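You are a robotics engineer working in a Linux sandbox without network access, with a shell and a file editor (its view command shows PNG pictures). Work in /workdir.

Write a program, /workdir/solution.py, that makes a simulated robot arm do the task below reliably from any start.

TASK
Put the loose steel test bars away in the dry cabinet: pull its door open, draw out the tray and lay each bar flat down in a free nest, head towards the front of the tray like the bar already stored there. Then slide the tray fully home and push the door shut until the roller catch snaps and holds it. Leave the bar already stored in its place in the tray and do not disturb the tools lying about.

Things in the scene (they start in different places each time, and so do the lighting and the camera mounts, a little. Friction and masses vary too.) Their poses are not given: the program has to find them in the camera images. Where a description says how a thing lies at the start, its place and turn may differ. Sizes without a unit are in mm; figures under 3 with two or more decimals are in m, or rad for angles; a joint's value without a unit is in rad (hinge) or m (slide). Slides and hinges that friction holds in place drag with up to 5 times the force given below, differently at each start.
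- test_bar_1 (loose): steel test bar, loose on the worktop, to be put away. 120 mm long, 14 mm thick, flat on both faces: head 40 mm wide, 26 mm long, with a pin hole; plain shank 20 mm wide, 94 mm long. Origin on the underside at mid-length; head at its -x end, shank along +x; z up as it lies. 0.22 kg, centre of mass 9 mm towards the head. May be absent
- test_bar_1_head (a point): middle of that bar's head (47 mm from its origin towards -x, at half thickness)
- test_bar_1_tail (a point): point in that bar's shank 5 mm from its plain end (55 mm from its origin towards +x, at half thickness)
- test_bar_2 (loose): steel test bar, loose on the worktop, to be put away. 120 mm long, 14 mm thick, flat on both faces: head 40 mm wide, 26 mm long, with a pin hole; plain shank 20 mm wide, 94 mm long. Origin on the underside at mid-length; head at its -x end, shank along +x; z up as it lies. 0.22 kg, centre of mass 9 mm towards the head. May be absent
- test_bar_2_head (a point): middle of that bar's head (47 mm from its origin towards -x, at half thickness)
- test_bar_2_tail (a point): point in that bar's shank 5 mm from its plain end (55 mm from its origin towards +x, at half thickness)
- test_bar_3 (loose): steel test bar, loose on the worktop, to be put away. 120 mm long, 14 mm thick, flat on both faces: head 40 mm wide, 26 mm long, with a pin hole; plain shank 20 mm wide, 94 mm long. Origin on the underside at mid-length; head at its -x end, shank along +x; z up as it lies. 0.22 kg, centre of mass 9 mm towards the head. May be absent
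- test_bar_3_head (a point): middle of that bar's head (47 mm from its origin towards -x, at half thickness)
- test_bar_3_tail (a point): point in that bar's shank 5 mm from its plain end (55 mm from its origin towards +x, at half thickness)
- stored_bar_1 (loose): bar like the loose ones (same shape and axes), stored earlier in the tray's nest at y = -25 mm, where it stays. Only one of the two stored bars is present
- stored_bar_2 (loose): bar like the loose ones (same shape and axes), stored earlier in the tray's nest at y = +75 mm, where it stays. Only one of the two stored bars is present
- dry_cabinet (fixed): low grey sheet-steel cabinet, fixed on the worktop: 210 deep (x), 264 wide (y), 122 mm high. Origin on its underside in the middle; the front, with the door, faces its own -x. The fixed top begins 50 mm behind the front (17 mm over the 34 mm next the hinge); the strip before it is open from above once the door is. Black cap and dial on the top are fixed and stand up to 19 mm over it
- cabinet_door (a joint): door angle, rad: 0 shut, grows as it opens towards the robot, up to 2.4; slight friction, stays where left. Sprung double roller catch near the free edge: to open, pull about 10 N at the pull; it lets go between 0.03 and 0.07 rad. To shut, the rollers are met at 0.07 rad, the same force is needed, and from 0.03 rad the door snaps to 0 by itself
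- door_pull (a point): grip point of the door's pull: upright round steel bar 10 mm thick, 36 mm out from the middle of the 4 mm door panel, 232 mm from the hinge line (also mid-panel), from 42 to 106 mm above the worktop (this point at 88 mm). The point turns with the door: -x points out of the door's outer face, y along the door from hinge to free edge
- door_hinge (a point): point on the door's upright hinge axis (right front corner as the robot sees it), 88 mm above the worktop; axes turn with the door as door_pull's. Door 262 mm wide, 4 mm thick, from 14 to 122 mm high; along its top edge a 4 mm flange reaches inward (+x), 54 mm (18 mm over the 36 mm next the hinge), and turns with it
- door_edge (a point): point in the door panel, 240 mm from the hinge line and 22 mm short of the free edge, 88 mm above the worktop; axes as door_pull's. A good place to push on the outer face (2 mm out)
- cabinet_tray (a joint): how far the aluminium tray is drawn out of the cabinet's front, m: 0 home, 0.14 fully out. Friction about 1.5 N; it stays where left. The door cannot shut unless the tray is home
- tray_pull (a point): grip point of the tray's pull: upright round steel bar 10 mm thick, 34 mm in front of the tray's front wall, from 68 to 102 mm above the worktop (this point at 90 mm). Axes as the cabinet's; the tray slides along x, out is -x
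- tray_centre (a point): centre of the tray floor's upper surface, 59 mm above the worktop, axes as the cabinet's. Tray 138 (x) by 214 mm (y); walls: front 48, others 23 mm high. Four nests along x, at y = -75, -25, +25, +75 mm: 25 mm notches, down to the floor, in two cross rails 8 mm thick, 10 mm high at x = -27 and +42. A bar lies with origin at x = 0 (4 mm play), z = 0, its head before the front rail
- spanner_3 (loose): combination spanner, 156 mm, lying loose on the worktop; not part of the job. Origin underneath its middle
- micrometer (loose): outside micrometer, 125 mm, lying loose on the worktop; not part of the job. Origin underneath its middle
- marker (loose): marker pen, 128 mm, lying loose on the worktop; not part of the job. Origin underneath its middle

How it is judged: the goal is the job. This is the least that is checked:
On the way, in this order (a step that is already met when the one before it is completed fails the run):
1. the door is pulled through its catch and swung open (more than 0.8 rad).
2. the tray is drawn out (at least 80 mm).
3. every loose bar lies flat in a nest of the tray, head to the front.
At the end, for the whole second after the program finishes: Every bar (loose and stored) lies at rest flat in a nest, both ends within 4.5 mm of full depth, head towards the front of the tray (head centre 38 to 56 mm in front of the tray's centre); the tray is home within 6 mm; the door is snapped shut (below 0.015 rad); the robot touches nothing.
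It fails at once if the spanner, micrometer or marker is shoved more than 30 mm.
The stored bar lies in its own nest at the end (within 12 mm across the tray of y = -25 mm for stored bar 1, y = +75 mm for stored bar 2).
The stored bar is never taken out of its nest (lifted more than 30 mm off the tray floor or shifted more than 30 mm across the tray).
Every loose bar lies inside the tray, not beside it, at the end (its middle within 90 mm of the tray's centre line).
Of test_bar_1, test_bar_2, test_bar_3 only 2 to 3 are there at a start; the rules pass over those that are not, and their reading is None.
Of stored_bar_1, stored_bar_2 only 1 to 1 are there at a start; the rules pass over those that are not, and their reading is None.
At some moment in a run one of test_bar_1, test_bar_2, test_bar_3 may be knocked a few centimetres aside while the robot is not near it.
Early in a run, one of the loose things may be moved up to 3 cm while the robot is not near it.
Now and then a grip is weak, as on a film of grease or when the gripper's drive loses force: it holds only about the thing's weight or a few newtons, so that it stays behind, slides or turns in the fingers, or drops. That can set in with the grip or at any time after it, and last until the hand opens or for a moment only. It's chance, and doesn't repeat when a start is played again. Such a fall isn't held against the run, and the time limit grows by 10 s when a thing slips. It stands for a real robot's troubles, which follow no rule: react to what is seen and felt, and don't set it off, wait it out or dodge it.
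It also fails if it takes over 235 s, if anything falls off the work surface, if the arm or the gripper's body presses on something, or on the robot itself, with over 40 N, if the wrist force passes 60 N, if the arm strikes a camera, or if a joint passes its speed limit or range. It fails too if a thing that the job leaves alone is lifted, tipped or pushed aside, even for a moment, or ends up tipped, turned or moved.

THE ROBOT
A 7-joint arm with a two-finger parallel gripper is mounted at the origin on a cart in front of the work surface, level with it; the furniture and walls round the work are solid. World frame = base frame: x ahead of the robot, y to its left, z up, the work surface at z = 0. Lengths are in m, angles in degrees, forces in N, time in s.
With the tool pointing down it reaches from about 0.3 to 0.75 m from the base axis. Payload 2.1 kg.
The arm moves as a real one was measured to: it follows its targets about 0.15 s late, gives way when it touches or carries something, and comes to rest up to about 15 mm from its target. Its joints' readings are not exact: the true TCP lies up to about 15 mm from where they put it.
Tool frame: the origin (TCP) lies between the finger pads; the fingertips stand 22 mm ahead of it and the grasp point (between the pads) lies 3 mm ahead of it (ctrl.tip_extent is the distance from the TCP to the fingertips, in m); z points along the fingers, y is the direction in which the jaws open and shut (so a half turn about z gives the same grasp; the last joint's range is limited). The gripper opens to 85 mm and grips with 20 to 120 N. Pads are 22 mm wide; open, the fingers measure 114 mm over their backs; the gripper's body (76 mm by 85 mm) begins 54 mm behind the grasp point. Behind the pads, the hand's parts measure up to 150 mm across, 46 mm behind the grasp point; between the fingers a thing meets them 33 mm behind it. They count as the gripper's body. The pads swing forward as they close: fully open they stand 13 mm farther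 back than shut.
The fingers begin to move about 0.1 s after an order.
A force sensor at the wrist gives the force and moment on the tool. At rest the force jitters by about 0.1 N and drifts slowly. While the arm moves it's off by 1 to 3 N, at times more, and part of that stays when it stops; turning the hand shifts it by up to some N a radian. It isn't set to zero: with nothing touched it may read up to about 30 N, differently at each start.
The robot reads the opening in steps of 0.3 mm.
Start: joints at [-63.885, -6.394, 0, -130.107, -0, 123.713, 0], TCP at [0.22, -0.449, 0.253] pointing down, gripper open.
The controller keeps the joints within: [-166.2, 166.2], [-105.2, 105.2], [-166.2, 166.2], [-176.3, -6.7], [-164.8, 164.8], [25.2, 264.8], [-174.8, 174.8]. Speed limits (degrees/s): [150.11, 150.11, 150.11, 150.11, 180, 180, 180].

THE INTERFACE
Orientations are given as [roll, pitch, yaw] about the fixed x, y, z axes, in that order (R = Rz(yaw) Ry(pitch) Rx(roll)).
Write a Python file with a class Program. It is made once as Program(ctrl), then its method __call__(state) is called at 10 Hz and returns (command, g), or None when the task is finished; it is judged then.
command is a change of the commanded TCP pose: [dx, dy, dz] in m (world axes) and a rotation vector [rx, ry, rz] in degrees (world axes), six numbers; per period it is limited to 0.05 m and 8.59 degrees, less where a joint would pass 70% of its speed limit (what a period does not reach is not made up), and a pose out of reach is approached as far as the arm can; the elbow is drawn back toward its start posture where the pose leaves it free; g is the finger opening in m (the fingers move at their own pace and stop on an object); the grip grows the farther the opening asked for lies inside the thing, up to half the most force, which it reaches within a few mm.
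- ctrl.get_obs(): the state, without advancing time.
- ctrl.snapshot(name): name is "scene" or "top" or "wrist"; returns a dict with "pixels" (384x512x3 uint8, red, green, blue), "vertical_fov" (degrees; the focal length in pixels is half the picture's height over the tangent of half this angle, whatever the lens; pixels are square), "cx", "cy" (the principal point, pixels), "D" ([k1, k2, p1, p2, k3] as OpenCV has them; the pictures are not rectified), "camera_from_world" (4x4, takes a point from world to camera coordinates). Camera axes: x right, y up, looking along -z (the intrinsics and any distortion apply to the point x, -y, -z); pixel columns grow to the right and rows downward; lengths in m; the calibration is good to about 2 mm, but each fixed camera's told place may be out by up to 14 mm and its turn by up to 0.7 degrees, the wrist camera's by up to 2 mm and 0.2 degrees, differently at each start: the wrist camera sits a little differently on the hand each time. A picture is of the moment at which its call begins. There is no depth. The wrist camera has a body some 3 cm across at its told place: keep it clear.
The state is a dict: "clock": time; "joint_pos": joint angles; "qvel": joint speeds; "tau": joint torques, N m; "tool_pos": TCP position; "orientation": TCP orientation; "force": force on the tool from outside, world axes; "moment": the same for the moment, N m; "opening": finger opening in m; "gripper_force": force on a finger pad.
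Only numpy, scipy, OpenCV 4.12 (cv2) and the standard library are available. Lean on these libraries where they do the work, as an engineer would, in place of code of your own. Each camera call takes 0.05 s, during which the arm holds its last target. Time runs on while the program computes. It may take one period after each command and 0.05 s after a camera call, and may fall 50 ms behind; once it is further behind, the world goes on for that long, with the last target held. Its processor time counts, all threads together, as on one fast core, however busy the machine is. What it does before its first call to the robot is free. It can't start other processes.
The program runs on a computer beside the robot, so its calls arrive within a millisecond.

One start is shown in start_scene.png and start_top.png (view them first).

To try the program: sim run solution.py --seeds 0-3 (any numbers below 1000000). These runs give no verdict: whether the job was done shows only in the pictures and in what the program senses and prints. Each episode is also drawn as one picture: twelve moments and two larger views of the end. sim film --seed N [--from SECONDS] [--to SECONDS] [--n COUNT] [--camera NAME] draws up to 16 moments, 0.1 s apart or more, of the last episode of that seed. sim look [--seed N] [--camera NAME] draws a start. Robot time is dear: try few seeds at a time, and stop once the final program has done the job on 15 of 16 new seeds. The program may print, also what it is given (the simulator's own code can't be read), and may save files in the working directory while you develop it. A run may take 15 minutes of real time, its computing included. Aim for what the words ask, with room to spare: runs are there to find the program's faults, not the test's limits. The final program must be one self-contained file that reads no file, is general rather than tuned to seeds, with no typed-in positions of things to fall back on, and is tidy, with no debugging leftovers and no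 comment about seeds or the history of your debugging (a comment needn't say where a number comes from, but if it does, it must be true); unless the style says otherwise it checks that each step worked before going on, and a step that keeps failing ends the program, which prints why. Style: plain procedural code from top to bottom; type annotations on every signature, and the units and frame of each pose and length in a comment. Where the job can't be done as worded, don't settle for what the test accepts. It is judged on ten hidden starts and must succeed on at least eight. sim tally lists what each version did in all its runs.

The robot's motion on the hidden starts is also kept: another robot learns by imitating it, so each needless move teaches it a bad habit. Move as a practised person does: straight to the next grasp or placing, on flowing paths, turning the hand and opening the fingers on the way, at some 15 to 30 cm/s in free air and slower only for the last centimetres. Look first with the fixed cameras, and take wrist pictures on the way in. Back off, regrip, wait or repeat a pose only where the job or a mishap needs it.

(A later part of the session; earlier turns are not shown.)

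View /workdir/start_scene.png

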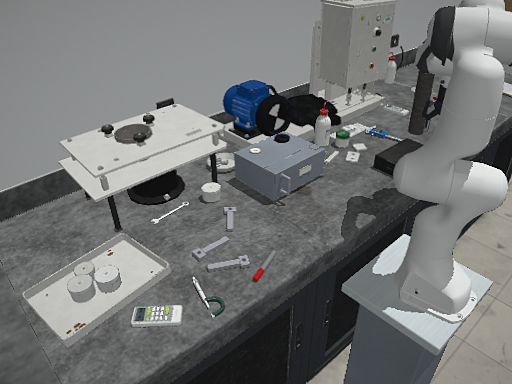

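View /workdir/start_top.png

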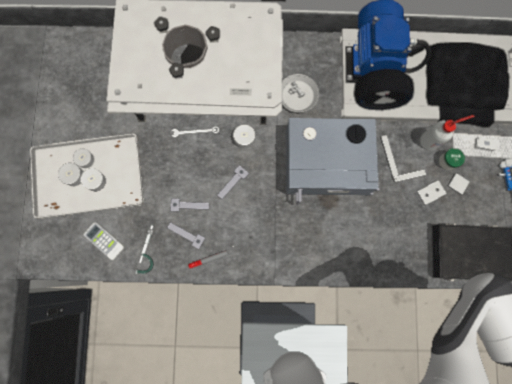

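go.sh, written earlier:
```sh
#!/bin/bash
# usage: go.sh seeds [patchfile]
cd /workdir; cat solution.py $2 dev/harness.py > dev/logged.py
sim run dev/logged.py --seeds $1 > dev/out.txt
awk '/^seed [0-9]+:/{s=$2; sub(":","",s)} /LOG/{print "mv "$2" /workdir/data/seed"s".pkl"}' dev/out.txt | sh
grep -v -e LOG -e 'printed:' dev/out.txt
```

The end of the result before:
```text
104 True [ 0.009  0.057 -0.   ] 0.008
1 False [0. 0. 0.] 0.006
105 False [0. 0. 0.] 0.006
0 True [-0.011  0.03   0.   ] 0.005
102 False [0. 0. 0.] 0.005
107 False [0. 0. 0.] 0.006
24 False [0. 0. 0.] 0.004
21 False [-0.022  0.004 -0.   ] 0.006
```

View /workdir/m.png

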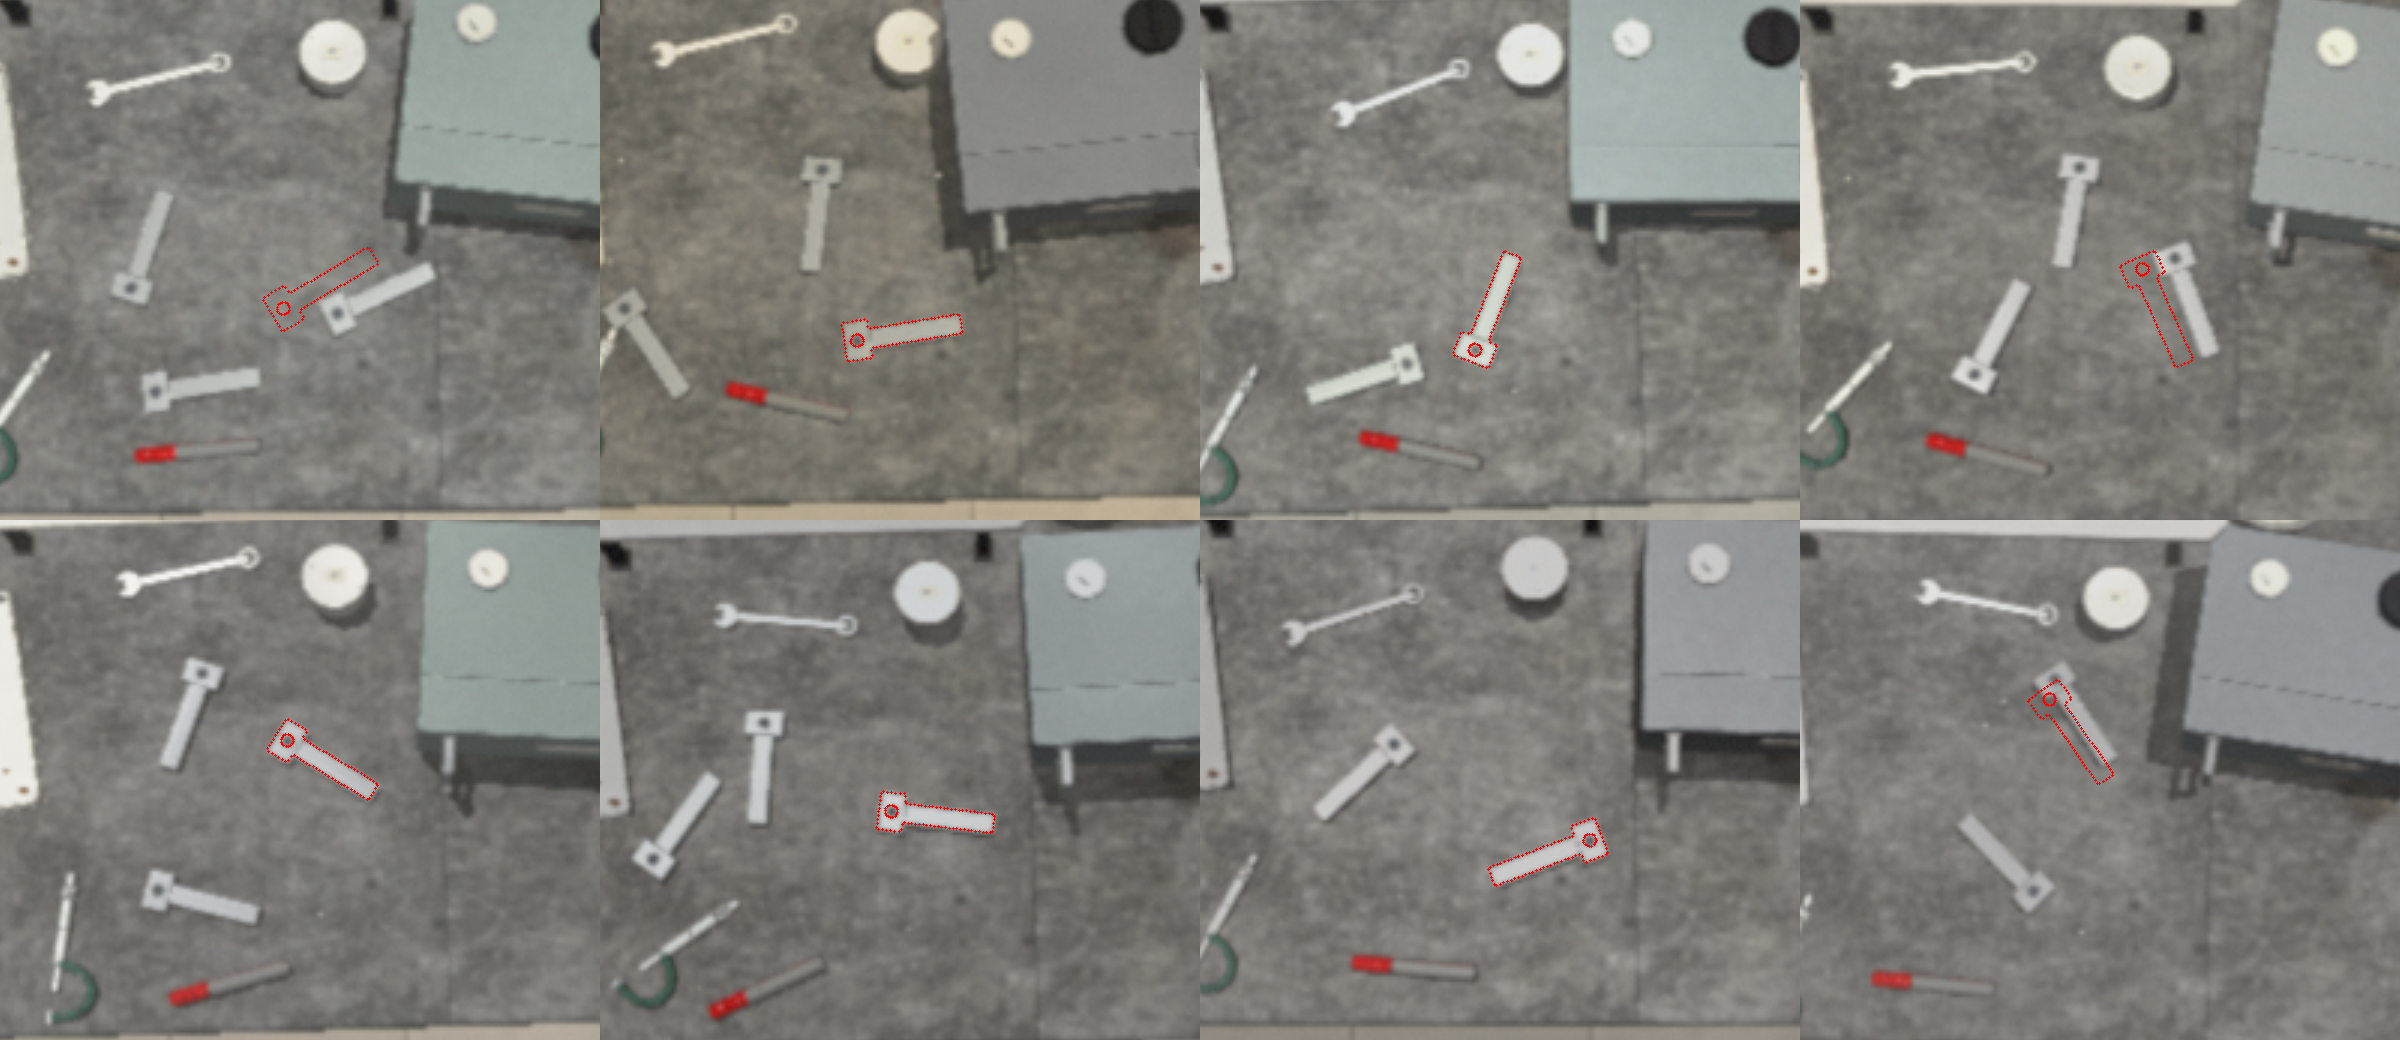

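```bash
cd /workdir/dev && ./go.sh 104 dev/pb.py; (cat inject.py; echo "PLAN=['side','side']") > pa.py; ./go.sh 6 dev/pa.py; python3 rep.py 104 6 | grep -e seed -e forces
```

View /workdir/m.png

```text
seed 104: ran (51.06 s, 0.21 s of it while the program computed)
  peaks (forces smoothed over 0.04 s; joint_speed as a share of its limit): {'wrist_N': 25.05, 'joint_speed': 0.58}
    7.6 a bar lies too near the tray: moving it aside
    49.7 done: 4 bars in the tray, tray home, door shut
seed 104 drawn, picture: /workdir/pics/film_49_104.png
1 run
seed 6: ran (33.37 s, 0.12 s of it while the program computed)
  peaks (forces smoothed over 0.04 s; joint_speed as a share of its limit): {'wrist_N': 28.27, 'joint_speed': 0.58}
    17.7 inject side
    17.9 a bar went astray
    22.3 a bar lies too near the tray: moving it aside
    24.1 the bar was not carried aside
    26.1 the bar was not carried aside
    28.1 the bar was not carried aside
    30.7 the bar was not carried aside
    32.0 stopped: a bar cannot be moved away from the tray
seed 6 drawn, picture: /workdir/pics/film_50_6.png
1 run
seed 104 q7 -159..127 q4max -104 q6 124..157 err [-0.   0.3  0.6 -0.1  1.5 -0.2  0.2] lag [-1.5, 0.8, 0.3, 0.9, 1.1, 1.4, 1.5]
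  forces 4.8s:16N(z104) 6.2s:10N(z103) 17.3s:10N(z102) 19.2s:7N(z102) 43.5s:11N(z105) 48.9s:24N(z117)
seed 6 q7 -170..70 q4max -109 q6 124..151 err [-0.   0.1  0.8 -0.2  1.3 -0.4  0.6] lag [-1.5, -0.7, -0.3, 0.3]
  forces 4.7s:16N(z104) 5.9s:10N(z104) 11.1s:13N(z103) 12.7s:7N(z103) 22.2s:7N(z105) 24.1s:10N(z98) 26.3s:29N(z99) 28.2s:69N(z100) 30.8s:22N(z98)
Traceback (most recent call last):
  File "/workdir/dev/rep.py", line 22, in <module>
    if rel[-1]<len(sn): im=show.pic(sn,fs,rel[-1],1);cv2.putText(im,'seed '+sd,(200,20),0,.6,(0,255,255),2);ims.append(im)
       ~~~^^^^
IndexError: list index out of range
```

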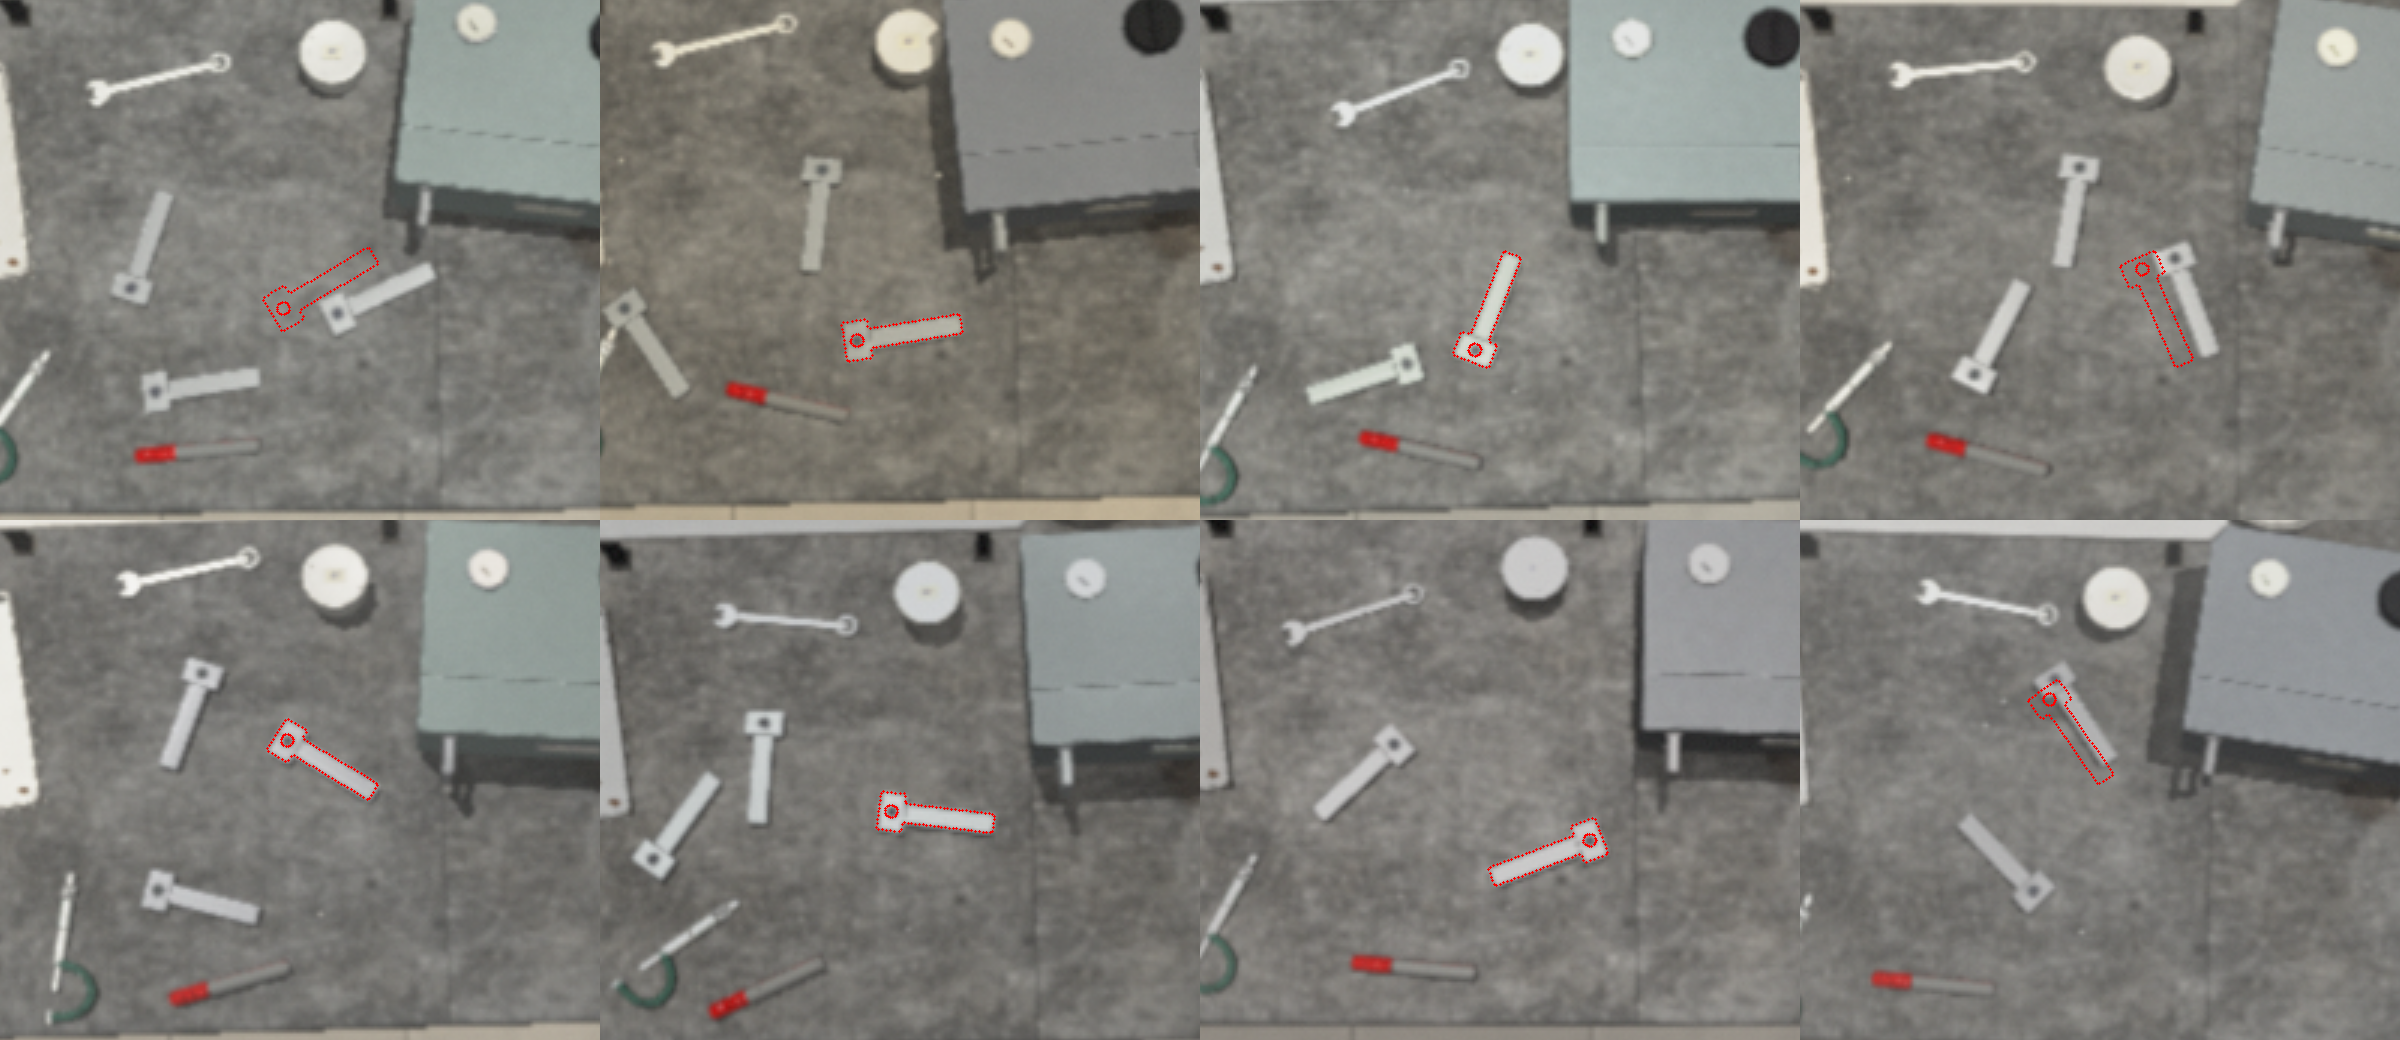

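```bash
cd /workdir/dev && python3 show.py 6 f 17.5 25 | cut -c1-110;  python3 show.py 6 f 0 3.2 | cut -c1-110; python3 show.py 6 l 23.3 24.3; python3 show.py 6 a 18 26
```

View /workdir/m.png

```text
15 18.7 bar         578.0   87.9   -0.0    0.0    0.0   -1.2 | d   0.1   1.7  -0.0 q 0.87 s 1.00 24ms
15 18.7 bar         559.2   88.1   -0.0   -0.0   -0.0   -1.0 | d   1.2   5.9  -0.0 q 0.34 s 1.00 32ms
15 18.7 bar         596.8   87.5   -0.0   -0.0    0.0  178.8 | d  -5.2   1.3  -0.0 q 0.48 s 0.96 31ms
17 23.2 bar         578.2   89.2   -1.1   -0.1   -0.0   -1.7 | d   0.2   1.3  -1.1 q 0.52 s 1.00 27ms
18 23.7 bar         578.7   87.6   -1.3    0.0   -0.1   -1.5 | d   0.7  -0.9  -1.3 q 0.83 s 1.00 16ms
19 25.0 bar         577.8   88.1   -0.0    0.0    0.0   -1.4 | d  -0.7  -0.3  -0.0 q 0.84 s 1.00 15ms
19 25.0 bar         557.8   50.8    0.0    0.0    0.0  304.9 | d  -0.7  -1.6   0.0 q 0.31 s 1.00 20ms
19 25.0 bar         604.5   87.7   -0.0   -0.0    0.0  179.1 | d   2.0  -0.7  -0.0 q 0.41 s 1.00 20ms
errors [-0.    0.13  0.76 -0.23  1.3  -0.45  0.63] [-0.0002 -0.0002  0.0005  0.0008  0.0001 -0.0001  0.0003]
1 0.1 lid         662.0  -82.8   -0.0    0.0   -0.0   -3.4 | d   2.0  -2.8  -0.0 q 0.80 s 1.00 40ms
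2 2.0 door        547.0 -215.2    3.9   -0.8   -1.0   -2.8 | d   1.5  -7.6   3.9 q 0.70 s 0.79 136ms
3 2.5 door        541.2 -212.6    1.7   -0.4   -0.0   -3.3 | d   1.4  -2.4   1.8 q 0.66 s 0.90 43ms
4 2.9 door        543.2 -206.5    0.8   -0.2   -0.3   -3.5 | d   1.1  -0.2   0.9 q 0.71 s 0.68 56ms
errors [-0.    0.13  0.76 -0.23  1.3  -0.45  0.63] [-0.0002 -0.0002  0.0005  0.0008  0.0001 -0.0001  0.0003]
23.32  555   71  159   -2 |e  -5.0  -3.9   2.4   0.2  -0.5   0.3 |F  -0.7   2.0   0.3 |g 31.9 0 q7 3
23.43  556   83  144   -2 |e  -4.4   0.6   1.9   0.1  -0.6   0.2 |F  -2.0  -0.9  -0.8 |g 31.9 0 q7 5
23.52  557   89  127   -2 |e  -3.9  -4.6   2.3   0.1  -0.6   0.1 |F  -1.2  -0.2   1.3 |g 31.9 0 q7 7
23.62  557   89  108   -2 |e  -3.7  -2.3   4.5  -0.0  -0.4   0.2 |F  -0.3  -0.2   1.3 |g 31.9 0 q7 9
23.73  557   89   91   -2 |e  -4.0   0.8   5.4  -0.1  -0.4   0.2 |F  -2.4   0.4   0.6 |g 31.9 0 q7 11
23.88  557   89   78   -2 |e  -2.5   1.6   5.2  -0.1  -0.3   0.2 |F  -1.9   0.7  -0.2 |g 31.9 0 q7 12
23.98  557   89   63   -2 |e  -1.1   0.4  -0.3   0.0  -0.2   0.1 |F  -0.6  -0.1  -0.2 |g 31.9 0 q7 12
24.07  557   90  103   -2 |e  -0.7   1.1   9.6   0.1  -0.2  -0.1 |F  -4.3   3.8   8.6 |g 31.9 1 q7 12
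24.18  557   90  113   -2 |e  -1.2   3.6  15.9   0.1  -0.2   0.1 |F  -1.4   0.7   1.4 |g 31.9 0 q7 12
24.27  557   90  128   -2 |e  -4.1   3.1   9.9   0.1   0.6   0.1 |F  -1.5   2.2  -2.6 |g 31.9 0 q7 12
```

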